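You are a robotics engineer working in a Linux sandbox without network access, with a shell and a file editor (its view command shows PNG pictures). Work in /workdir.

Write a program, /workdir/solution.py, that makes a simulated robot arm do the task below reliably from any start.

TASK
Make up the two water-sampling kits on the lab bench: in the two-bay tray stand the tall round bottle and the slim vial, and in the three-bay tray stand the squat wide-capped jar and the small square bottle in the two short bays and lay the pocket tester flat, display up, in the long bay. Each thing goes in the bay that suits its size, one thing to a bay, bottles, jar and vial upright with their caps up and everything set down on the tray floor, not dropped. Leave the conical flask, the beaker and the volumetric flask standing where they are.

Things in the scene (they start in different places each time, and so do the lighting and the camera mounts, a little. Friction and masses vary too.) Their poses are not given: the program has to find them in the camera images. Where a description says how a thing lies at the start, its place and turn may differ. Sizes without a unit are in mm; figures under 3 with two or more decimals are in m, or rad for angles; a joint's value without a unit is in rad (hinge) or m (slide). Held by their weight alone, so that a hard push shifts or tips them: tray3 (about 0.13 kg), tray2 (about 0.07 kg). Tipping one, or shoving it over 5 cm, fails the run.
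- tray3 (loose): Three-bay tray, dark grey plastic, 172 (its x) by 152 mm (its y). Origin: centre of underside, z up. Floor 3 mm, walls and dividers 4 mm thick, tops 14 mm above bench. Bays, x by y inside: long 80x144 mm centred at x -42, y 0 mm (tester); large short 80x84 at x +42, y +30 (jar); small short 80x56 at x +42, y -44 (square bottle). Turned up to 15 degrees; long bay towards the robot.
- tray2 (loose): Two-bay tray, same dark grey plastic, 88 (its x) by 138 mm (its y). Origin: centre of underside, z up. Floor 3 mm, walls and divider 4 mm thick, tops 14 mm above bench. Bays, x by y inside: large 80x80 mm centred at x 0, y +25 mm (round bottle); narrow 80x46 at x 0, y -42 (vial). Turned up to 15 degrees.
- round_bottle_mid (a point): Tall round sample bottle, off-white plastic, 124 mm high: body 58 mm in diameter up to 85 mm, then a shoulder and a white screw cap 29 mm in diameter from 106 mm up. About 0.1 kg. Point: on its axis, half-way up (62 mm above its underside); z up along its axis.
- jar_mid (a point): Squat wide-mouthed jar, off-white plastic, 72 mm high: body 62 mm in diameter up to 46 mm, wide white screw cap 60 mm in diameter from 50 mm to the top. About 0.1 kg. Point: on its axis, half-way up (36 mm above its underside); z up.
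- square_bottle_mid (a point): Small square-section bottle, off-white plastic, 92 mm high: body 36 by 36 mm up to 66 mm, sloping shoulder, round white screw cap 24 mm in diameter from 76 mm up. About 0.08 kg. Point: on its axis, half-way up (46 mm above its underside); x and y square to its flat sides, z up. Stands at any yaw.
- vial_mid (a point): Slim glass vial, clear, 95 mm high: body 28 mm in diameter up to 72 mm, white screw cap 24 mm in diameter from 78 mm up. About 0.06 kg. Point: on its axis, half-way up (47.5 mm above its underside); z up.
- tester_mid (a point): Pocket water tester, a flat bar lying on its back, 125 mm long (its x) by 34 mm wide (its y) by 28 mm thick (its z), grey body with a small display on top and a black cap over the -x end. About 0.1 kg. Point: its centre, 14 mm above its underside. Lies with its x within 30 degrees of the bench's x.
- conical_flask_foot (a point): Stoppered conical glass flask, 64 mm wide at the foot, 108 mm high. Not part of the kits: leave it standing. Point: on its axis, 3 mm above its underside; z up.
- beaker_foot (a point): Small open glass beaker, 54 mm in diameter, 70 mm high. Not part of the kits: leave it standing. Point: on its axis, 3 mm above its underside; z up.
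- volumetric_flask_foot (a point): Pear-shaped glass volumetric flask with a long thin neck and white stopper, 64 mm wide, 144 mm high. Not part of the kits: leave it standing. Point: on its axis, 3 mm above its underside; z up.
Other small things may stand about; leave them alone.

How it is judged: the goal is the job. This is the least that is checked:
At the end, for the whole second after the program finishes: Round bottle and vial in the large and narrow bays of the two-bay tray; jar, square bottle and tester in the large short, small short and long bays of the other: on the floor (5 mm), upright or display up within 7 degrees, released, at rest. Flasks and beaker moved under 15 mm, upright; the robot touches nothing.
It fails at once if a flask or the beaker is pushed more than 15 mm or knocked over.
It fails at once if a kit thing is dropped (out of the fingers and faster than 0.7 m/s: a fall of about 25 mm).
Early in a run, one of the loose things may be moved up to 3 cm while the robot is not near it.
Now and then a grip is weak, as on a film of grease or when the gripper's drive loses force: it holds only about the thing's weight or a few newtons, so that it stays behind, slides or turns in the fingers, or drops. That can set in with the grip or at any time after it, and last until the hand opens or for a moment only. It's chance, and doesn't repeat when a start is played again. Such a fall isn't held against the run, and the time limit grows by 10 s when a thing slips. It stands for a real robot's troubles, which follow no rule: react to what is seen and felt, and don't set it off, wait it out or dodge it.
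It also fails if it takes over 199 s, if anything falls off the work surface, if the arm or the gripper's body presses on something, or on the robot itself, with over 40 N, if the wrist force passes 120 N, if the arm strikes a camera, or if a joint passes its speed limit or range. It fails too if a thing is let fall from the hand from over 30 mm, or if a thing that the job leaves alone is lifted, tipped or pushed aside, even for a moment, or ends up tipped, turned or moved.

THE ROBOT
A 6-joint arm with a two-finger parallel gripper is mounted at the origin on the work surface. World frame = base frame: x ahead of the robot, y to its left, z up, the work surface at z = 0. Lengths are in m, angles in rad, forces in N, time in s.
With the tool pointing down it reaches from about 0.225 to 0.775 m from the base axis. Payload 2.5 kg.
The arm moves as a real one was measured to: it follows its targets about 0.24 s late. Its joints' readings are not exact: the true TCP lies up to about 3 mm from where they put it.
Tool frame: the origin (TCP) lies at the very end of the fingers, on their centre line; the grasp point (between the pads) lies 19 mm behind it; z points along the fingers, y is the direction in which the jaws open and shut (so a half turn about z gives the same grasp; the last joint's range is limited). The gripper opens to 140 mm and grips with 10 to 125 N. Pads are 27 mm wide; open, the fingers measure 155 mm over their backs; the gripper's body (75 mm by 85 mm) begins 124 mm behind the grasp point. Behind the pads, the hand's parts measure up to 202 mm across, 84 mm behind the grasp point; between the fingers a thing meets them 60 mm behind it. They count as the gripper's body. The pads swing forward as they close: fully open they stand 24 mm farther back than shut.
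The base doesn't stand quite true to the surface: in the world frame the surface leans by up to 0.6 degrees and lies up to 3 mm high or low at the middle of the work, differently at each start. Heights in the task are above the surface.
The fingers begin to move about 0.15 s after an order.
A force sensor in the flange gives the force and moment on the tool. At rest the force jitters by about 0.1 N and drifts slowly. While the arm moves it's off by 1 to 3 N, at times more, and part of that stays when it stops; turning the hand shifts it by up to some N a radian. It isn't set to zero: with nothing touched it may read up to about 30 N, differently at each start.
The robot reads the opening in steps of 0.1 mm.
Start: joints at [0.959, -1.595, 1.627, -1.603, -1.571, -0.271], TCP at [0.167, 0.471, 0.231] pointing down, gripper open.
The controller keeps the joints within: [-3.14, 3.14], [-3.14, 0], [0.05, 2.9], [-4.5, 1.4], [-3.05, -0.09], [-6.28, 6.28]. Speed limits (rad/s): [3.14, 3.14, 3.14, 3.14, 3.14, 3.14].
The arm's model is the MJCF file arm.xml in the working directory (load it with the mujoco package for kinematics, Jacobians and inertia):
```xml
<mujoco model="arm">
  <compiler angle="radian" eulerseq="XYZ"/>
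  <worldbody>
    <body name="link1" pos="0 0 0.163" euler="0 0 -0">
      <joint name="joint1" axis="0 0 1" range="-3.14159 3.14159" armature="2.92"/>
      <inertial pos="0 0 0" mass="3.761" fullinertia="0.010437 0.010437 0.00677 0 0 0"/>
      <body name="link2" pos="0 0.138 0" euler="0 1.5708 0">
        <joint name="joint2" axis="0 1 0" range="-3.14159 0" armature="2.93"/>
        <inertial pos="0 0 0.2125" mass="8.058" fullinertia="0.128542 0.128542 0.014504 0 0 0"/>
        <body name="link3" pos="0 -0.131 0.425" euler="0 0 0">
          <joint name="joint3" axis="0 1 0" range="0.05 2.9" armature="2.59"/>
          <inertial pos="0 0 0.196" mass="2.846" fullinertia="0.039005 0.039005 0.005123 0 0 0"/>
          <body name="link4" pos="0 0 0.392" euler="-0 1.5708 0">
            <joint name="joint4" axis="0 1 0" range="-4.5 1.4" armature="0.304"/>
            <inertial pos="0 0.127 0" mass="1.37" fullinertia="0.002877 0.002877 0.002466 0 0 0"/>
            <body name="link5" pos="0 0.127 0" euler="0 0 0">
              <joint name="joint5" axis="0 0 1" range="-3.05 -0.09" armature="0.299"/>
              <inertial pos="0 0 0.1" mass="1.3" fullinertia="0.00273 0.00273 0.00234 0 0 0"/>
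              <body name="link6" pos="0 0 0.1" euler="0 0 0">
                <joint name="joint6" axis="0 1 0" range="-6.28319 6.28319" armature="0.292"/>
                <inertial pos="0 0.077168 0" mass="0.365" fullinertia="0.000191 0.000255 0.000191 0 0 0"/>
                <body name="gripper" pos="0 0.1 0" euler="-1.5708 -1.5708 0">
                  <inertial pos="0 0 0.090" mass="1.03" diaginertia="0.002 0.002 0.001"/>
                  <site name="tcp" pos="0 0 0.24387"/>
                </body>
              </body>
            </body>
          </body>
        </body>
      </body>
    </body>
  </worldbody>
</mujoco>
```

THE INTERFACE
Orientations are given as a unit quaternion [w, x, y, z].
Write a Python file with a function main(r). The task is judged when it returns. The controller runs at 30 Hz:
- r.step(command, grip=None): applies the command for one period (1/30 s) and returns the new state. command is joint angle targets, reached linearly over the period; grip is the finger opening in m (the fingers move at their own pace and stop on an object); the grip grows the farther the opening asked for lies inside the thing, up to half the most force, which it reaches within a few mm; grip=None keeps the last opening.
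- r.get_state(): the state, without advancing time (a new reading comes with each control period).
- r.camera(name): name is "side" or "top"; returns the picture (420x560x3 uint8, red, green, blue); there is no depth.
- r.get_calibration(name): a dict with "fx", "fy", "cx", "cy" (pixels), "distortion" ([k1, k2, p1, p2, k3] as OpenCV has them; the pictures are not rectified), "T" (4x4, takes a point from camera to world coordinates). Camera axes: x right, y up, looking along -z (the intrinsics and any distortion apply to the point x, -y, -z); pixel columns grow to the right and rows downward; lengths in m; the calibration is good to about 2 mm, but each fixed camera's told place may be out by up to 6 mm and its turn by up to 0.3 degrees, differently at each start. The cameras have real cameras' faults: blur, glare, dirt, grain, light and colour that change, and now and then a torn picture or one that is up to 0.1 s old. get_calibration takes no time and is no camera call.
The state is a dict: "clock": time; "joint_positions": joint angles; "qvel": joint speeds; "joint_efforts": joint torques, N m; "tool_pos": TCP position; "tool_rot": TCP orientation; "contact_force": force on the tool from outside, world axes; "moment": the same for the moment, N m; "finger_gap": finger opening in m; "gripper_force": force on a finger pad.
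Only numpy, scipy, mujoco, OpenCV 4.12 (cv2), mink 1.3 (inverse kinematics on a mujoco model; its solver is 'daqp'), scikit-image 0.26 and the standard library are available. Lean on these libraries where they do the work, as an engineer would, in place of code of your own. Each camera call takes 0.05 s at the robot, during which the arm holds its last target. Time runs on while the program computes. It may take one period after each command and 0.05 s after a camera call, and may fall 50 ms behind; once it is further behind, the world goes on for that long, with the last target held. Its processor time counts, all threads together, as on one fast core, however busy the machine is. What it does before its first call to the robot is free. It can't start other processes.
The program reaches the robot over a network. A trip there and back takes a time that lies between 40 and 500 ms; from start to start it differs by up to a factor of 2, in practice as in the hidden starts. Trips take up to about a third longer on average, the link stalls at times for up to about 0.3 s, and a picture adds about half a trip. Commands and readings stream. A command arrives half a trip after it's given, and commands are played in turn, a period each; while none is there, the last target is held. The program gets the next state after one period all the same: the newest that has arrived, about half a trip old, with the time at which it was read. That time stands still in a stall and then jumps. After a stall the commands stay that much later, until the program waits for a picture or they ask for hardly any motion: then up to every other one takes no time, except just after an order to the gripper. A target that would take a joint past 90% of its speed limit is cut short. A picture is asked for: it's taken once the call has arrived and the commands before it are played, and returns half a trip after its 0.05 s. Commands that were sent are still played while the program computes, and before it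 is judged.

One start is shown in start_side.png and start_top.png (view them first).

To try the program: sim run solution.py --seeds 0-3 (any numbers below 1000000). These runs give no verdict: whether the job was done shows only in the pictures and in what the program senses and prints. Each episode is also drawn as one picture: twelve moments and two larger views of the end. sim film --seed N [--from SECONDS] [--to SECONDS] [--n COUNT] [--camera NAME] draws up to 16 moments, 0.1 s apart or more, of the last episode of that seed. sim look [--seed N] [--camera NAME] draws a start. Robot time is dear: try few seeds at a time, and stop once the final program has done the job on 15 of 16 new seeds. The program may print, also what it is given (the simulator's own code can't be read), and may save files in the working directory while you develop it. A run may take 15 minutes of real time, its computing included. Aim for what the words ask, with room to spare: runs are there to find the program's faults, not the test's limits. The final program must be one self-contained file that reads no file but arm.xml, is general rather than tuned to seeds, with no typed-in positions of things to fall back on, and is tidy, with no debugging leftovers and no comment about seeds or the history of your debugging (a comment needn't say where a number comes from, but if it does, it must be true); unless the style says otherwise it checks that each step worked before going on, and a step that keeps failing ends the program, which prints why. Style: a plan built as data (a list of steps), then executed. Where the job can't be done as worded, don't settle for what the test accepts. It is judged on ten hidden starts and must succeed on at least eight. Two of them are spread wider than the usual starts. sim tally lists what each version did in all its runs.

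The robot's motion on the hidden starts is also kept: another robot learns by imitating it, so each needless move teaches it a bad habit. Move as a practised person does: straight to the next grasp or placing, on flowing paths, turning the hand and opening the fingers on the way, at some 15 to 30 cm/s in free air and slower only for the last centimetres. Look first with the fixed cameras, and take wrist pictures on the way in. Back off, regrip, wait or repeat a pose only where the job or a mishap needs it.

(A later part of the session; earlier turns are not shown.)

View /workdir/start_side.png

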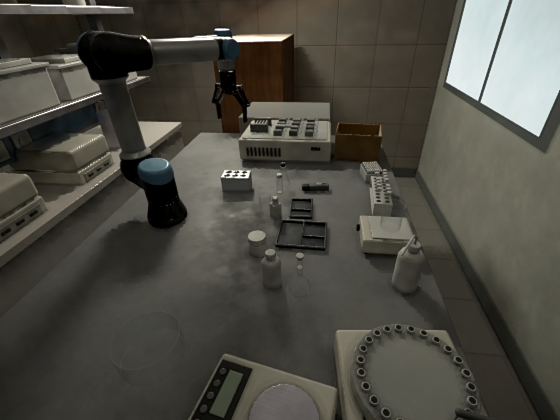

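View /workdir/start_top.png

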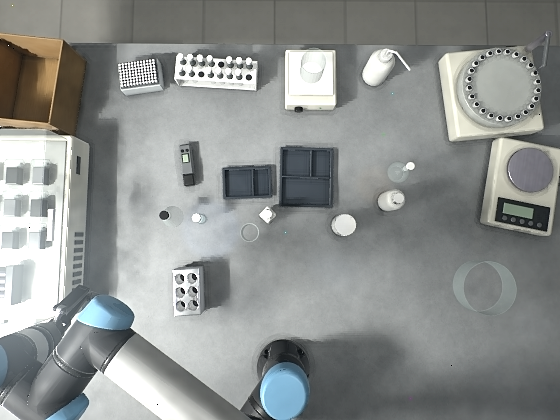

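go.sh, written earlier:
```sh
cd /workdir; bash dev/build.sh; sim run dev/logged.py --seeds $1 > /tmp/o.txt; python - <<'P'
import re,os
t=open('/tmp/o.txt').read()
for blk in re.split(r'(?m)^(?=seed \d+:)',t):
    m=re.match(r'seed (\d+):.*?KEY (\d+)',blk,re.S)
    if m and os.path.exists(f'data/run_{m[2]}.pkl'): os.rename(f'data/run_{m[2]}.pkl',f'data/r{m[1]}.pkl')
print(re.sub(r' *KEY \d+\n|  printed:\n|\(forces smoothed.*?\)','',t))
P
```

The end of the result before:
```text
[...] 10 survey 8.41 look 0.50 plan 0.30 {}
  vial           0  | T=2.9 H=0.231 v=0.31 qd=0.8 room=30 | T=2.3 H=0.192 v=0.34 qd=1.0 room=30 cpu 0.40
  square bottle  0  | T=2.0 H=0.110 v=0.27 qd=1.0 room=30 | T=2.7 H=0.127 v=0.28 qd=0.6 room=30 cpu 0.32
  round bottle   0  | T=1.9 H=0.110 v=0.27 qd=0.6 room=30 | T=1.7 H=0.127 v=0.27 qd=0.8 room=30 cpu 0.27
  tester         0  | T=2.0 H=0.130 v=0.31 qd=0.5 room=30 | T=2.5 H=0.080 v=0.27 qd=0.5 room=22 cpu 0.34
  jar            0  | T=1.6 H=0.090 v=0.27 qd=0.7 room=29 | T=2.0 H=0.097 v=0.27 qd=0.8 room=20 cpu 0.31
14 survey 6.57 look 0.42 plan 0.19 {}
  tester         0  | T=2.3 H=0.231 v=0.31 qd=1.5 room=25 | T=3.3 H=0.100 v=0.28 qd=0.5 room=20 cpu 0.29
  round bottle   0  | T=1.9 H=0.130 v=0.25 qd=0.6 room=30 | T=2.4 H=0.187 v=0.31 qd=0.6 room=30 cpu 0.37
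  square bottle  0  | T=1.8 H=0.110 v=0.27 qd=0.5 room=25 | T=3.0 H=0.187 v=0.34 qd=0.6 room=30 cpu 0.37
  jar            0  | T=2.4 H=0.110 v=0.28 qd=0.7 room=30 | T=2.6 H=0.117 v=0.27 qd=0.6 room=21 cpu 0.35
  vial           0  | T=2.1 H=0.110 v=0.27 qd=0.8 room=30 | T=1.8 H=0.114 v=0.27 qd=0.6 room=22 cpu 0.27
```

```bash
cd /workdir; time bash dev/go.sh 0-1
```

```text
seed 0: ran (43.62 s, 3.24 s of it while the program computed)
  peaks : {'wrist_N': 30.22, 'joint_speed': 0.56}
       plan [('tester', 0), ('square bottle', 0), ('round bottle', 0), ('jar', 0), ('vial', 0)]
    the vial has moved
       look 6.6 {'vial': ('moved', [10.0, 13.0])}
       carry tester        7.1-10.0 grip 6..25 gap 32.9 rise 3.8
       carry square bottle 14.7-18.6 grip 17..30 gap 35.6 rise 2.9
       carry round bottle  22.0-24.7 grip 23..24 gap 56.8 rise -0.9
       carry jar           28.4-32.1 grip 21..21 gap 60.7 rise 1.8
       look 32.2 {'square bottle': 'gone'}
       look 35.2 {'tester': 'gone'}
       carry vial          35.7-40.0 grip 21..21 gap 26.8 rise -2.6
    both kits are made up
seed 1: ran (43.89 s, 4.04 s of it while the program computed)
  peaks : {'wrist_N': 33.22, 'joint_speed': 0.26}
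       plan [('round bottle', 0), ('vial', 0), ('tester', 0), ('jar', 0), ('square bottle', 0)]
       carry round bottle  8.2-11.4 grip 19..20 gap 56.6 rise 1.0
       carry vial          16.3-19.8 grip 19..20 gap 26.7 rise 0.4
       carry tester        23.9-27.6 grip 23..24 gap 32.9 rise 1.4
       carry jar           30.9-33.6 grip 17..18 gap 60.6 rise -0.5
       carry square bottle 37.2-40.1 grip 27..28 gap 35.1 rise -0.7
    both kits are made up
seed 0 drawn, picture: /workdir/pics/film_24_0.png
seed 1 drawn, picture: /workdir/pics/film_24_1.png
2 run


real	2m16.115s
user	0m0.113s
sys	0m0.074s
```

View /workdir/pics/film_24_0.png

View /workdir/pics/film_24_1.png

```bash
cd /workdir; cat > dev/ev.py <<'E'
import sys,pickle,numpy as np
np.set_printoptions(precision=1,suppress=True,linewidth=220)
D=pickle.load(open(f'data/r{sys.argv[1]}.pkl','rb'))
if len(sys.argv)==2:
  for e in D['ev']:
    print('%-8s %5.1f %5.1f %4d %4d %-14s'%(e[0],e[1],e[2],e[3],e[4],e[6]), *((e[8][0]*1e3,e[8][1]*1e3,e[9]*1e3,[k for k,v in e[10].items() if v=='hidden']) if e[0] in('look','survey') else ()))
else:
  a,b=map(float,sys.argv[2:4]); n=int(sys.argv[4]) if len(sys.argv)>4 else 1
  for i,(q,g,s) in enumerate(D['log']):
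    if a<=s['clock']<=b and i%n==0: print(i,'%.2f'%s['clock'],s['tool_pos']*1e3,g and round(g*1e3,1),'gap %.1f gf %.1f'%(s['finger_gap']*1e3,s['gripper_force']),s['contact_force'],np.round(s['moment']*100))
E
python dev/ev.py 0; python dev/ev.py 0 6 11 2; python dev/ev.py 0 14 19.5 3
```

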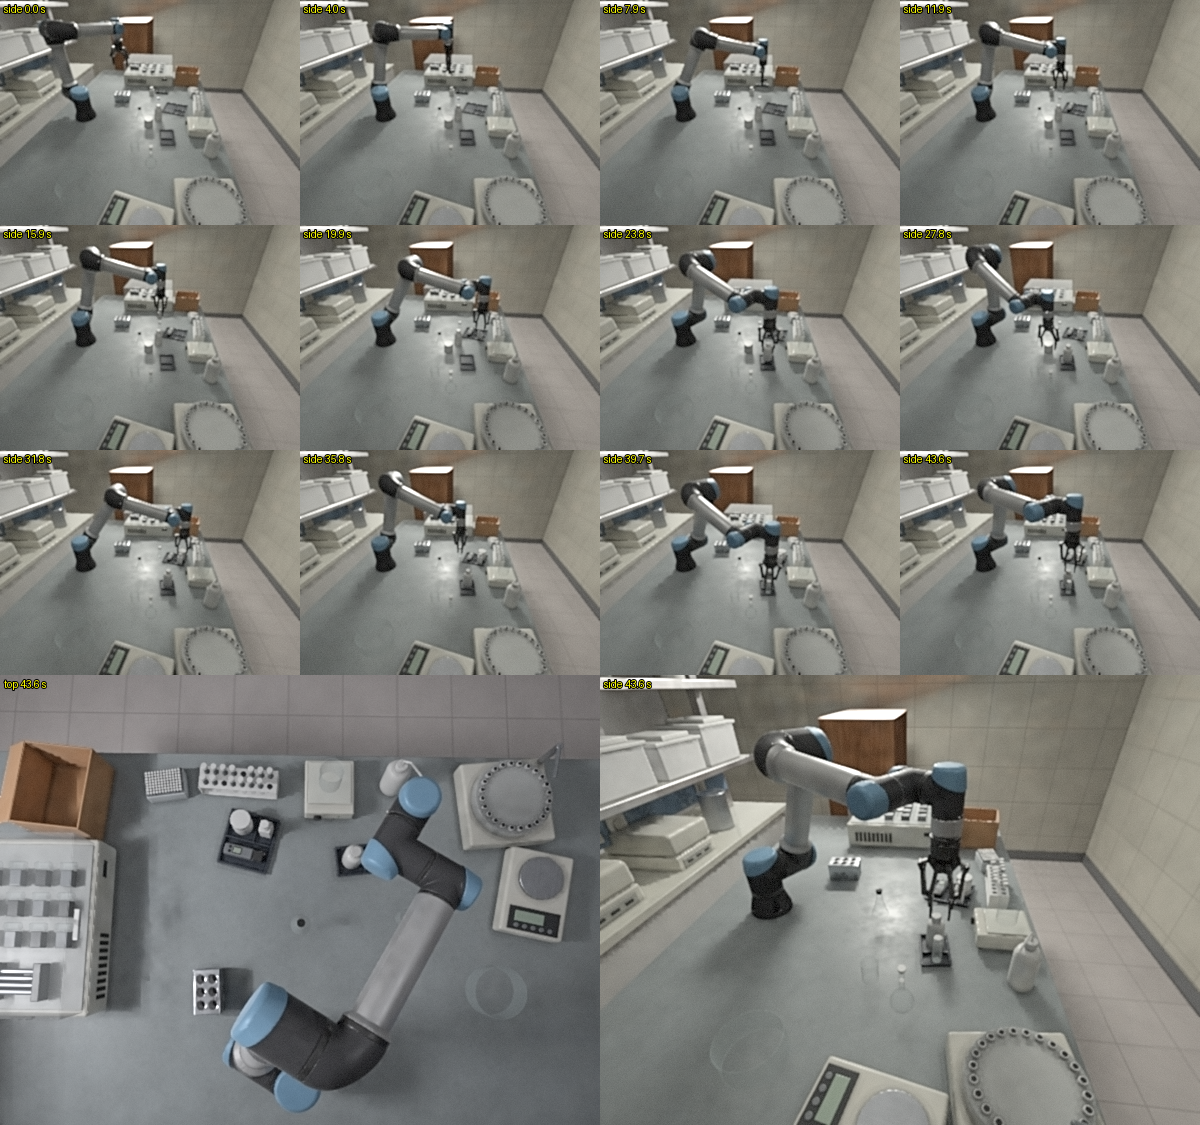

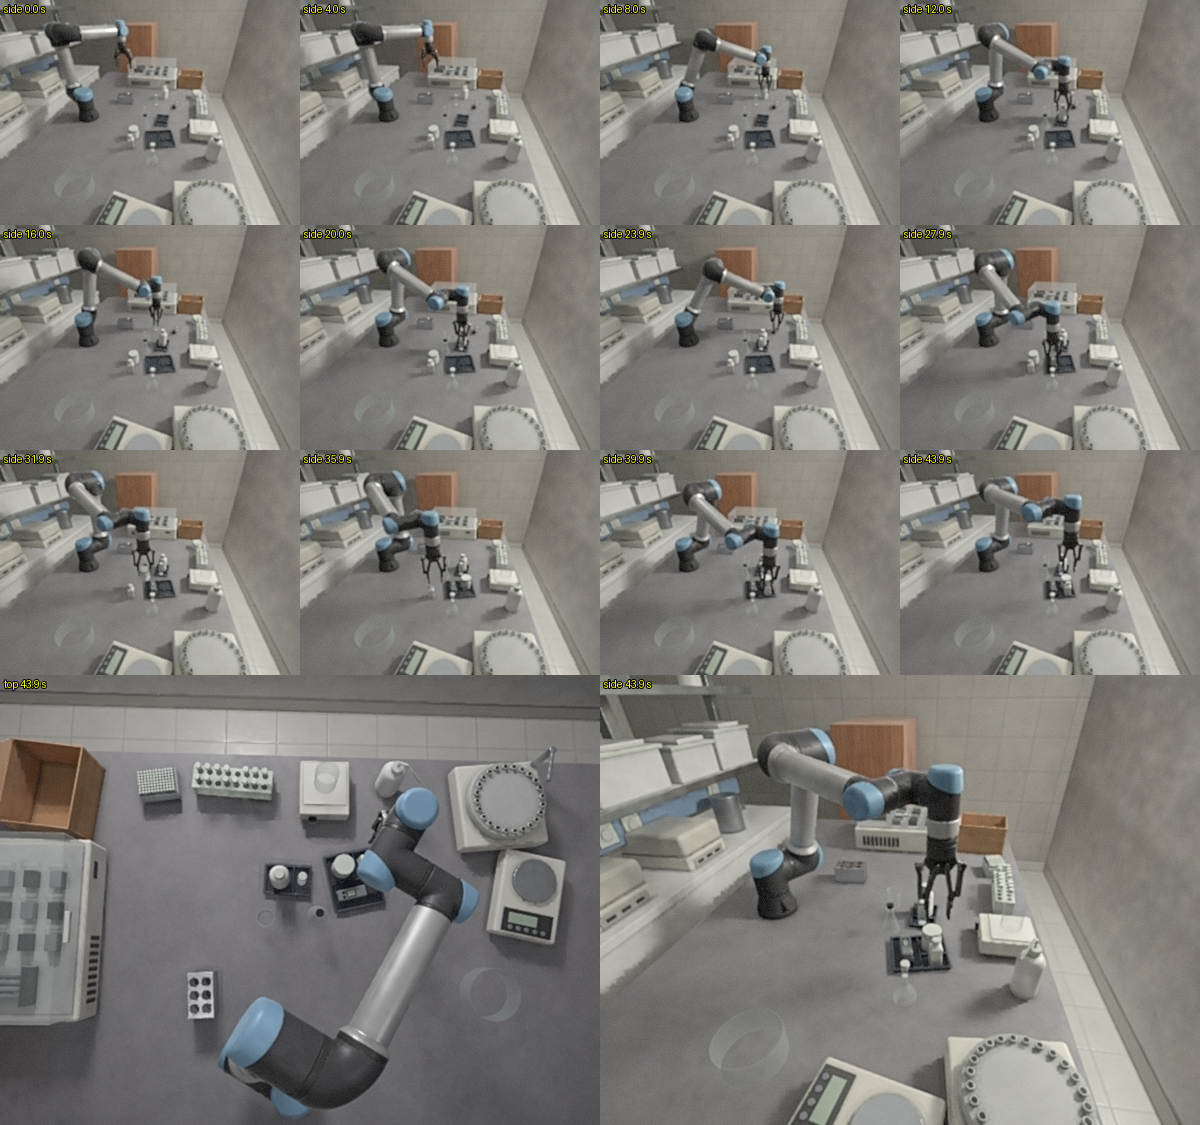

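```text
survey     0.0   2.5    0    0                [-0.3  0.1 -0.5  0.1  0.4  1.8] [ 0.3 -0.1  1.2  0.2  0.  -2. ] [-0.3  0.5  2.1] []
plan       2.5   2.6    0    0               
look       5.0   5.5   73   73                [-0.3  0.  -1.1  0.1  0.2  2.2] [ 0.5 -0.4  1.5  0.   0.4 -2.6] [-0.4  0.8  2.7] []
reach      2.6   6.4    0  100 tester        
look       6.6   7.1  107  107                [-0.  -0.  -1.4  0.1 -0.1  2.4] [ 0.8 -0.7  1.8 -0.1  0.4 -3.1] [-0.5  0.6  3.1] []
grasp      6.4   7.1  100  108 tester        
carry      7.1  10.0  108  193 tester        
look      10.1  10.6  198  198                [ 0.6 -1.  -0.4 -0.4 -0.6  2.6] [ 1.3 -0.7  1.9 -0.9 -0.  -3.7] [-0.3  2.3  0.1] []
release   10.0  10.6  193  199 tester        
look      12.5  13.0  256  256                [ 0.5 -1.  -0.3 -0.5 -0.8  2.6] [ 1.4 -0.6  1.9 -1.   0.2 -3.8] [-0.4  2.6  0.2] []
reach     10.6  14.0  199  287 square bottle 
look      14.2  14.7  294  294                [ 0.3 -1.1 -0.  -0.5 -0.8  2.5] [ 1.5 -0.4  1.8 -1.1  0.4 -3.7] [-0.3  2.8  0.5] []
grasp     14.0  14.7  287  295 square bottle 
carry     14.7  18.6  295  410 square bottle 
look      18.7  19.2  415  415                [ 0.2 -1.3  0.3 -0.6 -1.1  2.5] [ 1.7 -0.8  2.  -1.   0.5 -3.7] [-0.   2.9  0.5] []
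release   18.6  19.2  410  416 square bottle 
reach     19.2  21.2  416  472 round bottle  
look      21.4  21.9  479  479                [-0.  -2.   0.8 -0.4 -1.3  2.5] [ 2.  -1.3  2.1 -1.   0.6 -3.7] [ 0.   2.5 -0.3] []
grasp     21.2  22.0  472  480 round bottle  
carry     22.0  24.7  480  562 round bottle  
look      24.9  25.4  567  567                [-0.3 -2.5  1.5 -0.2 -1.1  1.9] [ 1.1 -1.6  2.6 -1.   0.7 -3.7] [ 0.7  2.3 -0.6] []
release   24.7  25.4  562  568 round bottle  
reach     25.4  27.5  568  628 jar           
look      27.7  28.4  635  635                [-0.5 -2.7  1.6 -0.1 -1.1  1.9] [ 1.2 -1.8  2.7 -1.   0.8 -3.8] [ 0.8  2.3 -1.1] ['conical flask']
grasp     27.5  28.4  628  636 jar           
carry     28.4  32.1  636  742 jar           
look      32.2  32.8  747  747                [-0.6 -2.9  1.5 -0.  -1.3  1.7] [ 1.2 -2.3  2.9 -1.   0.7 -4. ] [1.  4.2 0.3] []
release   32.1  32.9  742  748 jar           
reach     32.9  34.9  748  808 vial          
look      35.2  35.6  815  815                [-0.5 -3.1  1.2  0.2 -1.4  1.6] [ 1.4 -2.5  3.1 -1.   0.8 -4.1] [1.  4.2 0.1] []
grasp     34.9  35.7  808  816 vial          
carry     35.7  40.0  816  942 vial          
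look      40.1  40.6  947  947                [-0.5 -3.3  1.4  0.4 -1.2  1. ] [ 1.  -3.   3.5 -0.8  0.6 -4. ] [1.4 3.3 1.7] ['round bottle']
release   40.0  40.6  942  948 vial          
withdraw  40.6  41.8  948  983               
look      41.8  42.3  983  983                [-0.8 -3.4  1.6  0.4 -1.4  0.7] [ 1.1 -2.9  3.8 -0.9  0.8 -3.9] [1.6 3.4 1.8] []
inspect   41.8  42.3  983  983               
88 6.03 [555.9 437.5  54.6] None gap 62.0 gf 0.0 [  8.5   1.8 -10. ] [ -3. -24.  -6.]
90 6.10 [555.9 437.4  46.5] None gap 62.0 gf 0.0 [  8.5   2.6 -10.1] [ -3. -24.  -7.]
92 6.17 [555.8 437.4  37.8] None gap 62.0 gf 0.0 [  7.6   1.3 -10. ] [ -4. -26.  -7.]
94 6.23 [555.7 437.4  29.4] None gap 62.0 gf 0.0 [  7.2   0.9 -10.9] [ -5. -24.  -7.]
96 6.30 [555.6 437.4  22.3] None gap 62.0 gf 0.0 [  7.2   0.9 -11.1] [ -3. -24.  -7.]
98 6.37 [555.6 437.3  16.9] None gap 62.0 gf 0.0 [  8.    1.2 -11.4] [ -4. -26.  -7.]
100 6.43 [555.6 437.3  13.5] 57.7 gap 62.0 gf 0.0 [  7.6   1.5 -11.3] [ -4. -24.  -7.]
102 6.50 [555.6 437.3  11.8] 49.1 gap 62.0 gf 0.0 [  7.7   1.7 -11. ] [ -4. -23.  -6.]
104 6.57 [555.7 437.3  11.2] 40.6 gap 62.0 gf 0.0 [  7.8   1.3 -11. ] [ -4. -24.  -6.]
106 6.63 [555.7 437.4  11.1] 32.0 gap 62.0 gf 0.0 [  7.9   1.9 -10.5] [ -4. -24.  -7.]
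108 7.17 [555.9 437.4  11.3] None gap 32.9 gf 25.4 [ 8.2  1.9 -9.1] [ -2. -29.  -7.]
110 7.23 [555.9 437.4  11.3] None gap 32.9 gf 25.4 [ 8.2  1.9 -9.1] [ -2. -30.  -8.]
112 7.30 [555.9 437.4  11.3] None gap 32.9 gf 25.4 [ 8.3  2.  -9.3] [ -1. -30.  -7.]
114 7.37 [555.8 437.4  11.4] None gap 32.9 gf 25.3 [  8.    2.2 -11.6] [ -3. -23.  -7.]
116 7.43 [555.6 437.3  12.1] None gap 32.9 gf 25.3 [  8.1   2.  -12.4] [ -6. -25.  -7.]
118 7.50 [555.5 437.2  14.9] None gap 32.9 gf 25.3 [  8.3   2.  -12.7] [ -3. -25.  -7.]
120 7.57 [555.4 437.2  20.5] None gap 32.9 gf 25.3 [  8.5   2.1 -14. ] [ -5. -24.  -7.]
122 7.63 [555.4 437.3  29.3] None gap 32.9 gf 25.3 [  7.7   1.8 -13.8] [ -3. -24.  -7.]
124 7.70 [555.5 437.3  40.9] None gap 32.9 gf 25.3 [  8.    2.4 -14. ] [ -4. -24.  -7.]
126 7.77 [555.7 437.3  54.4] None gap 32.9 gf 25.3 [  7.6   2.5 -12.5] [ -2. -24.  -7.]
128 7.83 [555.9 436.8  68.8] None gap 32.9 gf 24.6 [  8.4   3.  -12.2] [  2. -24.  -3.]
130 7.90 [556.7 434.6  83.4] None gap 32.9 gf 24.8 [  7.9   4.4 -11.3] [ 11. -20.  -7.]
132 7.97 [558.4 429.5  97.9] None gap 33.7 gf 7.7 [  7.6   3.5 -11.5] [ 14. -18.  -7.]
134 8.03 [561.2 420.9 111.4] None gap 33.8 gf 5.7 [  7.6   2.8 -12.2] [ 16. -20.  -8.]
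136 8.10 [565.2 408.8 122.6] None gap 32.9 gf 23.5 [  7.7   4.  -10.3] [ 15. -21.  -8.]
138 8.17 [570.2 393.8 131.1] None gap 32.9 gf 23.5 [  5.5   3.8 -10.3] [  8. -21.  -7.]
140 8.23 [575.5 377.4 136.4] None gap 32.9 gf 23.5 [ 7.2  4.1 -9.7] [  2. -24.  -8.]
142 8.30 [581.  360.5 139.1] None gap 32.9 gf 23.5 [  8.5   3.7 -11.2] [  5. -26.  -9.]
144 8.37 [586.4 343.3 139.9] None gap 32.9 gf 23.5 [  5.9   2.5 -12. ] [  5. -26.  -7.]
146 8.43 [591.8 326.2 140.1] None gap 32.9 gf 23.5 [  5.1   3.8 -11.7] [  6. -26.  -7.]
148 8.50 [597.3 309.  140.2] None gap 32.9 gf 23.5 [  6.2   6.  -11.8] [ 10. -26.  -8.]
150 8.57 [602.9 291.9 139.9] None gap 32.9 gf 23.5 [  7.3   5.  -13.3] [ 10. -25.  -8.]
152 8.63 [608.5 274.8 138.7] None gap 32.9 gf 23.5 [  6.1   3.6 -13. ] [ 12. -23.  -8.]
154 8.70 [614.1 257.6 135.8] None gap 32.9 gf 23.5 [  4.8   4.9 -10.3] [ 14. -22.  -8.]
156 8.77 [619.6 240.5 130.9] None gap 32.9 gf 23.5 [  7.2   6.6 -11.5] [ 13. -23.  -8.]
158 8.83 [625.  224.  123.8] None gap 32.9 gf 23.5 [  3.8   6.7 -12.6] [  8. -24.  -7.]
160 8.90 [629.8 209.  115.1] None gap 32.9 gf 23.5 [  4.1   4.5 -11.9] [  2. -26.  -7.]
162 8.97 [633.6 196.9 105.4] None gap 32.9 gf 23.5 [ 2.8  3.8 -9.8] [ -0. -24.  -7.]
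164 9.03 [636.3 188.3  95.4] None gap 32.9 gf 23.5 [ 3.5  4.4 -8.9] [ -1. -26.  -7.]
166 9.10 [637.8 183.2  85.4] None gap 32.9 gf 23.5 [  2.5   5.7 -11.7] [  5. -24.  -6.]
168 9.17 [638.5 180.9  75.3] None gap 32.9 gf 23.5 [  3.5   6.1 -11.7] [ 12. -20.  -8.]
170 9.23 [638.8 180.2  65.3] None gap 32.9 gf 23.5 [  2.6   6.9 -12. ] [ 16. -18.  -6.]
172 9.30 [638.8 180.   55.2] None gap 32.9 gf 23.5 [  2.8   6.3 -12.3] [ 17. -20.  -8.]
174 9.37 [638.8 180.   45.6] None gap 32.9 gf 23.5 [  3.1   7.  -12. ] [ 18. -18.  -7.]
176 9.43 [638.7 180.   37.1] None gap 32.9 gf 23.5 [  2.7   7.4 -11.1] [ 18. -16.  -7.]
178 9.50 [638.6 180.   30.1] None gap 32.9 gf 23.5 [  2.5   7.  -12.1] [ 19. -20.  -7.]
180 9.57 [638.6 180.   24.9] None gap 32.9 gf 23.5 [  3.1   6.5 -11.8] [ 18. -17.  -7.]
182 9.63 [638.6 180.   21.6] None gap 32.9 gf 23.5 [  3.5   6.5 -11.7] [ 19. -18.  -7.]
184 9.70 [638.6 180.   19.8] None gap 32.9 gf 23.5 [  2.9   6.4 -11.7] [ 17. -18.  -6.]
186 9.77 [638.6 180.   18.8] None gap 32.9 gf 23.5 [  2.5   6.6 -11.3] [ 17. -17.  -7.]
188 9.83 [638.7 180.   18. ] None gap 32.9 gf 23.5 [  3.    6.5 -11.1] [ 17. -19.  -6.]
190 9.90 [638.7 180.   17.4] None gap 32.9 gf 23.8 [ 2.   6.2 -8. ] [18.  3. -3.]
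192 9.97 [639.  180.   17.1] None gap 32.9 gf 24.1 [ 1.   5.3 -4.5] [22. 23. -1.]
194 10.03 [639.2 180.   16.7] 39.2 gap 32.9 gf 24.2 [ 1.6  5.3 -3.8] [10. 21. -1.]
196 10.10 [639.3 179.9  16.3] 46.4 gap 32.9 gf 24.8 [0.3 5.1 2.6] [22. 74. -3.]
198 10.60 [638.8 180.   15. ] None gap 50.0 gf 0.0 [  3.4   6.8 -10.1] [ 18. -18.  -7.]
200 10.67 [638.8 180.   15. ] None gap 50.0 gf 0.0 [  3.2   6.8 -10.4] [ 19. -19.  -7.]
202 10.73 [638.8 180.1  15. ] None gap 50.0 gf 0.0 [  3.    6.6 -10.8] [ 18. -18.  -7.]
204 10.80 [638.8 180.   15.1] None gap 50.0 gf 0.0 [  3.    6.6 -10.6] [ 18. -20.  -8.]
206 10.87 [638.7 180.   15.5] None gap 50.0 gf 0.0 [  2.8   6.6 -10.9] [ 18. -18.  -8.]
208 10.93 [638.6 180.   17.2] None gap 50.0 gf 0.0 [  3.1   6.2 -12.5] [ 19. -18.  -8.]
210 11.00 [638.5 180.   21.4] None gap 50.0 gf 0.0 [  3.3   6.7 -13.3] [ 18. -20.  -7.]
288 14.06 [467.  381.3  38.4] 55.4 gap 64.0 gf 0.0 [  2.9   7.8 -10.9] [ 20. -18.  -7.]
291 14.16 [467.  381.3  37. ] 42.6 gap 64.0 gf 0.0 [  3.    7.2 -10.7] [ 18. -18.  -7.]
294 14.72 [467.2 381.4  36.9] None gap 35.1 gf 29.6 [ 3.2  6.8 -9.2] [ 21. -22.  -7.]
297 14.82 [467.2 381.4  36.9] None gap 35.1 gf 29.6 [ 3.   6.9 -9.4] [ 21. -22.  -7.]
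300 14.92 [467.2 381.4  36.9] None gap 35.1 gf 29.6 [  3.3   6.7 -10.5] [ 22. -27.  -7.]
303 15.02 [467.  381.3  38. ] None gap 35.1 gf 29.6 [  2.5   6.4 -12.9] [ 17. -19.  -7.]
306 15.12 [466.8 381.2  44. ] None gap 35.1 gf 29.6 [  2.7   7.2 -12.8] [ 18. -18.  -8.]
309 15.22 [466.9 381.2  56.5] None gap 35.1 gf 29.6 [  3.3   6.9 -13.5] [ 18. -19.  -8.]
312 15.32 [467.6 380.8  73.5] None gap 35.1 gf 29.6 [  1.6   7.2 -12.9] [ 26. -13.  -7.]
315 15.42 [471.2 377.2  89.9] None gap 35.1 gf 29.6 [  1.7   7.2 -10. ] [32. -7. -7.]
318 15.52 [479.9 367.9 101.2] None gap 35.1 gf 29.6 [  0.7   7.6 -10.9] [32. -6. -7.]
321 15.62 [493.9 352.6 105.9] None gap 35.1 gf 29.6 [  4.8   7.3 -10.2] [ 27. -13.  -7.]
324 15.72 [511.  333.8 106.9] None gap 35.1 gf 29.6 [  3.3   7.4 -10.5] [ 21. -17.  -8.]
327 15.82 [529.  314.  106.9] None gap 35.1 gf 29.6 [  3.    7.2 -11.6] [ 19. -17.  -7.]
330 15.92 [547.3 294.1 107. ] None gap 35.1 gf 29.6 [  4.3   7.9 -13.2] [ 21. -20.  -8.]
333 16.02 [565.5 274.2 107. ] None gap 35.1 gf 29.6 [  1.9   6.3 -11.9] [ 19. -18.  -7.]
336 16.12 [583.7 254.3 107. ] None gap 35.4 gf 17.2 [  3.7   7.2 -11.1] [ 21. -17.  -7.]
339 16.22 [602.  234.3 107. ] None gap 35.4 gf 16.9 [  2.9   6.5 -12.1] [ 20. -16.  -7.]
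342 16.32 [620.2 214.4 107. ] None gap 35.4 gf 16.9 [  3.2   7.3 -11.7] [ 21. -16.  -7.]
345 16.42 [638.5 194.5 107. ] None gap 35.4 gf 16.9 [  1.2   5.4 -11.2] [ 20. -17.  -7.]
348 16.52 [656.7 174.6 107. ] None gap 35.4 gf 16.9 [  2.    8.5 -11. ] [ 17. -18.  -7.]
351 16.62 [674.8 154.8 106.8] None gap 35.4 gf 16.9 [  2.3   6.  -12.5] [ 16. -20.  -7.]
354 16.72 [691.1 137.  104.8] None gap 35.4 gf 16.9 [  3.    8.1 -11.6] [  8. -28.  -7.]
357 16.82 [702.7 124.1  98.9] None gap 35.4 gf 16.9 [  3.9   6.6 -10.2] [  5. -31.  -8.]
360 16.92 [708.7 117.5  88.7] None gap 35.4 gf 16.9 [  3.6   6.1 -11.8] [  8. -27.  -8.]
363 17.02 [710.5 115.4  76.1] None gap 35.4 gf 16.9 [  2.8   6.7 -10.7] [ 16. -21.  -7.]
366 17.12 [710.7 115.2  63.8] None gap 35.4 gf 16.9 [  3.    7.4 -10.6] [ 18. -19.  -7.]
369 17.22 [710.6 115.2  54.3] None gap 35.4 gf 16.9 [  3.    6.6 -12.4] [ 19. -19.  -7.]
372 17.32 [710.6 115.2  48.7] None gap 35.4 gf 16.9 [  2.7   6.7 -11.9] [ 19. -19.  -7.]
375 17.42 [710.6 115.3  46.2] None gap 35.4 gf 16.9 [  2.7   6.4 -12.2] [ 17. -17.  -6.]
378 17.52 [710.7 115.3  45. ] None gap 35.4 gf 16.9 [  2.7   6.4 -12. ] [ 15. -18.  -7.]
381 17.62 [710.7 115.3  44. ] None gap 35.4 gf 16.9 [  2.7   6.6 -12.2] [ 17. -18.  -6.]
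384 17.72 [710.7 115.3  43.1] None gap 35.4 gf 16.9 [  1.9   7.3 -11.9] [ 19. -17.  -7.]
387 17.82 [710.7 115.3  42. ] None gap 35.4 gf 16.9 [  2.4   6.8 -11.4] [ 19. -17.  -7.]
390 17.92 [710.7 115.2  41. ] None gap 35.4 gf 16.9 [  2.8   7.4 -11.6] [ 20. -18.  -7.]
393 18.02 [710.7 115.3  40. ] None gap 35.4 gf 16.9 [  2.6   7.  -11.5] [ 19. -18.  -8.]
396 18.12 [710.7 115.2  39. ] None gap 35.4 gf 16.9 [  3.3   7.2 -11.2] [ 19. -20.  -7.]
399 18.22 [710.8 115.3  38.2] None gap 35.6 gf 16.7 [ 2.2  6.5 -8.9] [22.  8. -7.]
402 18.32 [710.8 115.3  37.3] None gap 35.6 gf 17.1 [ 2.5  6.6 -8.9] [22.  6. -7.]
405 18.42 [710.8 115.3  36.3] None gap 35.6 gf 17.0 [ 2.2  6.7 -8.7] [23.  6. -7.]
408 18.52 [710.8 115.3  35.3] None gap 35.6 gf 16.9 [ 2.4  6.6 -8.6] [24.  5. -6.]
411 18.62 [710.8 115.3  34.3] 41.2 gap 35.6 gf 16.9 [ 2.2  7.1 -8.6] [24.  5. -8.]
414 18.72 [710.8 115.3  33.4] 52.0 gap 35.6 gf 16.9 [ 2.3  7.  -8.9] [23.  0. -7.]
417 19.39 [710.8 115.3  32.7] None gap 51.9 gf 0.0 [  3.1   6.8 -10.6] [ 18. -19.  -7.]
420 19.49 [710.8 115.3  32.7] None gap 51.9 gf 0.0 [  3.2   6.4 -10.8] [ 18. -19.  -6.]
```

```bash
cd /workdir; time bash dev/go.sh 9-12;  bash dev/go.sh 15-18
```

```text
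seed 9: ran (44.64 s, 3.28 s of it while the program computed)
  peaks : {'wrist_N': 33.27, 'joint_speed': 0.5}
       plan [('vial', 0), ('square bottle', 0), ('tester', 0), ('jar', 0), ('round bottle', 0)]
    the vial has moved
       look 4.7 {'vial': ('moved', [-13.0, 17.0])}
       plan [('vial', 0), ('square bottle', 0), ('tester', 0), ('jar', 0), ('round bottle', 0)]
       carry vial          8.4-11.7 grip 20..20 gap 26.8 rise -0.9
       carry square bottle 17.1-20.0 grip 43..44 gap 35.7 rise -0.6
       carry tester        23.6-26.6 grip 23..24 gap 32.9 rise -0.0
       carry jar           29.8-32.6 grip 16..16 gap 60.6 rise -0.3
       carry round bottle  36.9-40.9 grip 19..20 gap 56.6 rise 0.0
    both kits are made up
seed 10: ran (60.96 s, 5.38 s of it while the program computed)
  peaks : {'wrist_N': 28.64, 'joint_speed': 0.31}
       plan [('vial', 0), ('square bottle', 0), ('round bottle', 0), ('tester', 0), ('jar', 0)]
    the tester has moved
       look 8.6 {'tester': ('moved', [-13.0, 9.0])}
       carry vial          9.3-12.5 grip 19..19 gap 26.7 rise -0.7
       carry square bottle 17.5-20.9 grip 38..39 gap 35.4 rise 0.7
       carry round bottle  24.4-25.1 grip 0..18 gap 56.0 rise 0.5
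    carry (round bottle): the round bottle slipped out of the fingers
       plan [('round bottle', 0), ('tester', 0), ('jar', 0)]
       carry round bottle  29.3-31.8 grip 23..24 gap 56.8 rise -0.3
       carry tester        35.7-39.0 grip 25..27 gap 33.0 rise 0.2
       carry jar           42.2-42.8 grip 0..3 gap 60.1 rise 0.2
    carry (jar): the jar slipped out of the fingers
       plan [('jar', 0)]
       carry jar           47.3-50.2 grip 14..15 gap 60.5 rise -0.6
       look 50.4 {'tester': 'gone', 'square bottle': 'gone'}
       look 52.2 {'tester': 'gone'}
    inspect: not in its bay: tester
       look 53.7 {'tester': 'gone'}
       plan []
       look 54.4 {'tester': 'gone'}
    inspect: not in its bay: tester
       look 55.9 {'tester': 'gone'}
       plan []
       look 56.8 {'tester': 'gone'}
    inspect: not in its bay: tester
       look 58.3 {'tester': 'gone'}
       plan []
       look 59.0 {'tester': 'gone'}
    inspect: not in its bay: tester
    giving up: inspect failed 4 times
seed 11: ran (55.71 s, 5.28 s of it while the program computed)
  peaks : {'wrist_N': 30.24, 'joint_speed': 0.35}
       plan [('tester', 0), ('square bottle', 0), ('vial', 0), ('round bottle', 0), ('jar', 0)]
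    the round bottle has moved
       look 6.1 {'round bottle': ('moved', [5.0, -19.0])}
       plan [('tester', 0), ('square bottle', 0), ('vial', 0), ('round bottle', 0), ('jar', 0)]
       carry tester        9.3-12.3 grip 23..23 gap 32.9 rise 1.0
       carry square bottle 17.3-20.1 grip 27..28 gap 35.1 rise 0.8
       carry vial          24.1-26.8 grip 19..20 gap 26.7 rise 0.4
       carry round bottle  30.9-34.5 grip 17..18 gap 56.6 rise -0.5
       carry jar           39.4-44.4 grip 17..18 gap 60.6 rise -0.1
       look 44.5 {'square bottle': 'gone'}
       look 46.5 {'square bottle': 'gone'}
    inspect: not in its bay: square bottle
       look 48.1 {'square bottle': 'gone'}
       plan []
       look 48.9 {'square bottle': 'gone'}
    inspect: not in its bay: square bottle
       plan []
       look 51.3 {'square bottle': 'gone'}
    inspect: not in its bay: square bottle
       look 52.9 {'square bottle': 'gone'}
       plan []
       look 53.7 {'square bottle': 'gone'}
    inspect: not in its bay: square bottle
    giving up: inspect failed 4 times
seed 12: ran (47.42 s, 5.32 s of it while the program computed)
  peaks : {'wrist_N': 32.01, 'joint_speed': 0.58}
       plan [('vial', 0), ('round bottle', 0), ('square bottle', 0), ('tester', 0), ('jar', 0)]
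    the jar has moved
       look 7.1 {'jar': ('moved', [23.0, 6.0]), 'beaker': 'gone'}
       plan [('vial', 0), ('round bottle', 0), ('square bottle', 0), ('tester', 0), ('jar', 0)]
       look 8.3 {'beaker': 'gone'}
       look 10.1 {'beaker': 'gone'}
       carry vial          10.8-13.1 grip 20..21 gap 26.8 rise 0.5
       carry round bottle  17.8-20.9 grip 20..21 gap 56.8 rise -0.1
       look 23.1 {'beaker': 'gone'}
       look 25.0 {'round bottle': 'gone', 'beaker': 'gone'}
       carry square bottle 25.6-29.5 grip 27..28 gap 35.1 rise 0.5
       look 29.6 {'volumetric flask': 'gone'}
       carry tester        33.4-36.3 grip 23..24 gap 32.9 rise 0.2
       carry jar           40.1-43.4 grip 15..16 gap 60.6 rise 0.9
    both kits are made up
seed 9 drawn, picture: /workdir/pics/film_28_9.png
seed 10 drawn, picture: /workdir/pics/film_28_10.png
seed 11 drawn, picture: /workdir/pics/film_28_11.png
seed 12 drawn, picture: /workdir/pics/film_28_12.png
4 run

seed 15: ran (61.43 s, 5.61 s of it while the program computed)
  peaks : {'wrist_N': 34.13, 'joint_speed': 0.39}
       plan [('round bottle', 0), ('vial', 0), ('tester', 0), ('square bottle', 0), ('jar', 0)]
    the vial has moved
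       look 7.2 {'vial': ('moved', [-13.0, -25.0]), 'beaker': 'gone'}
       plan [('round bottle', 0), ('vial', 0), ('tester', 0), ('square bottle', 0), ('jar', 0)]
       look 8.1 {'beaker': 'gone'}
       carry round bottle  10.9-13.7 grip 14..18 gap 56.5 rise 1.2
       carry vial          19.3-19.9 grip 0..4 gap 26.0 rise 0.8
    carry (vial): the vial slipped out of the fingers
       plan [('vial', 0), ('tester', 0), ('square bottle', 0), ('jar', 0)]
       carry vial          24.6-27.5 grip 17..18 gap 26.7 rise 0.7
       carry tester        31.3-35.3 grip 22..23 gap 32.8 rise 3.2
       look 35.5 {'beaker': 'gone'}
       look 38.1 {'tester': 'gone', 'beaker': 'gone'}
       carry square bottle 38.8-41.4 grip 51..52 gap 36.1 rise 0.4
       look 41.6 {'tester': 'gone'}
       carry jar           45.9-49.6 grip 18..19 gap 60.6 rise 0.8
       look 49.8 {'tester': 'gone', 'beaker': 'gone'}
       look 51.8 {'tester': 'gone', 'beaker': 'gone'}
    inspect: not in its bay: tester
       look 53.4 {'tester': 'gone', 'square bottle': 'gone', 'beaker': 'gone'}
       plan []
       look 54.3 {'tester': 'gone', 'square bottle': 'gone', 'beaker': 'gone'}
    inspect: not in its bay: tester, square bottle
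       look 55.9 {'tester': 'gone', 'beaker': 'gone'}
       plan []
       look 56.7 {'tester': 'gone', 'beaker': 'gone'}
    inspect: not in its bay: tester
       look 58.4 {'tester': 'gone', 'beaker': 'gone'}
       plan []
       look 59.3 {'tester': 'gone', 'beaker': 'gone'}
    inspect: not in its bay: tester
    giving up: inspect failed 4 times
seed 16: ran (47.99 s, 4.41 s of it while the program computed)
  peaks : {'wrist_N': 33.06, 'joint_speed': 0.3}
       plan [('tester', 0), ('vial', 0), ('round bottle', 0), ('jar', 0), ('square bottle', 0)]
    the two-bay tray has moved
       look 8.3 {'two-bay tray': ('moved', [1.0, 30.0])}
       carry tester        9.1-13.7 grip 26..27 gap 33.0 rise 0.5
       carry vial          19.1-22.0 grip 20..20 gap 26.8 rise -0.9
       carry round bottle  25.9-28.6 grip 24..25 gap 56.9 rise -0.7
       carry jar           32.6-36.8 grip 17..18 gap 60.6 rise -0.9
       carry square bottle 40.7-43.9 grip 27..28 gap 35.1 rise -0.0
    both kits are made up
seed 17: ran (54.39 s, 5.27 s of it while the program computed)
  peaks : {'wrist_N': 35.48, 'joint_speed': 0.21}
       plan [('round bottle', 0), ('vial', 0), ('square bottle', 0), ('tester', 0), ('jar', 0)]
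    the three-bay tray has moved
       look 8.4 {'three-bay tray': ('moved', [17.0, 16.0])}
       carry round bottle  9.1-12.7 grip 21..22 gap 56.8 rise -1.6
       look 12.8 {'beaker': 'gone'}
       carry vial          18.0-20.5 grip 18..19 gap 26.7 rise 0.1
       carry square bottle 24.1-27.3 grip 7..28 gap 34.9 rise 5.1
       carry tester        31.6-35.2 grip 23..24 gap 32.9 rise 0.8
       carry jar           39.6-42.8 grip 15..16 gap 60.6 rise -0.7
       look 43.0 {'tester': 'gone', 'square bottle': 'gone'}
       look 45.0 {'tester': 'gone'}
    inspect: not in its bay: tester
       look 46.6 {'tester': 'gone'}
       plan []
       look 47.5 {'tester': 'gone'}
    inspect: not in its bay: tester
       look 49.1 {'tester': 'gone'}
       plan []
       look 49.9 {'tester': 'gone'}
    inspect: not in its bay: tester
       look 51.5 {'tester': 'gone'}
       plan []
       look 52.4 {'tester': 'gone'}
    inspect: not in its bay: tester
    giving up: inspect failed 4 times
seed 18: ran (46.66 s, 3.98 s of it while the program computed)
  peaks : {'wrist_N': 26.21, 'joint_speed': 0.4}
       plan [('tester', 0), ('vial', 0), ('round bottle', 0), ('square bottle', 0), ('jar', 0)]
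       carry tester        8.8-12.8 grip 24..25 gap 32.9 rise -
    carry (tester): the tester touched down 8 mm early
       plan [('vial', 0), ('round bottle', 0), ('tester', 0), ('jar', 0), ('square bottle', 0)]
       carry vial          17.9-20.7 grip 20..20 gap 26.8 rise 1.7
       carry round bottle  24.9-27.3 grip 9..18 gap 56.6 rise 4.7
       look 27.5 {'tester': 'gone'}
       look 31.0 {'tester': 'gone'}
    reach (tester): the tester is not where it was
       look 33.5 {'tester': 'gone'}
       plan [('tester', 0), ('jar', 0), ('square bottle', 0)]
       look 35.5 {'tester': 'gone'}
    reach (tester): the tester is not where it was
       look 38.0 {'tester': 'gone'}
       plan [('tester', 0), ('jar', 0), ('square bottle', 0)]
       look 40.0 {'tester': 'gone'}
    reach (tester): the tester is not where it was
       look 42.6 {'tester': 'gone'}
       plan [('tester', 0), ('jar', 0), ('square bottle', 0)]
       look 44.6 {'tester': 'gone'}
    reach (tester): the tester is not where it was
    giving up: reach (tester) failed 4 times
seed 15 drawn, picture: /workdir/pics/film_32_15.png
seed 16 drawn, picture: /workdir/pics/film_32_16.png
seed 17 drawn, picture: /workdir/pics/film_32_17.png
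seed 18 drawn, picture: /workdir/pics/film_32_18.png
4 run


real	3m24.421s
user	0m0.116s
sys	0m0.021s
```

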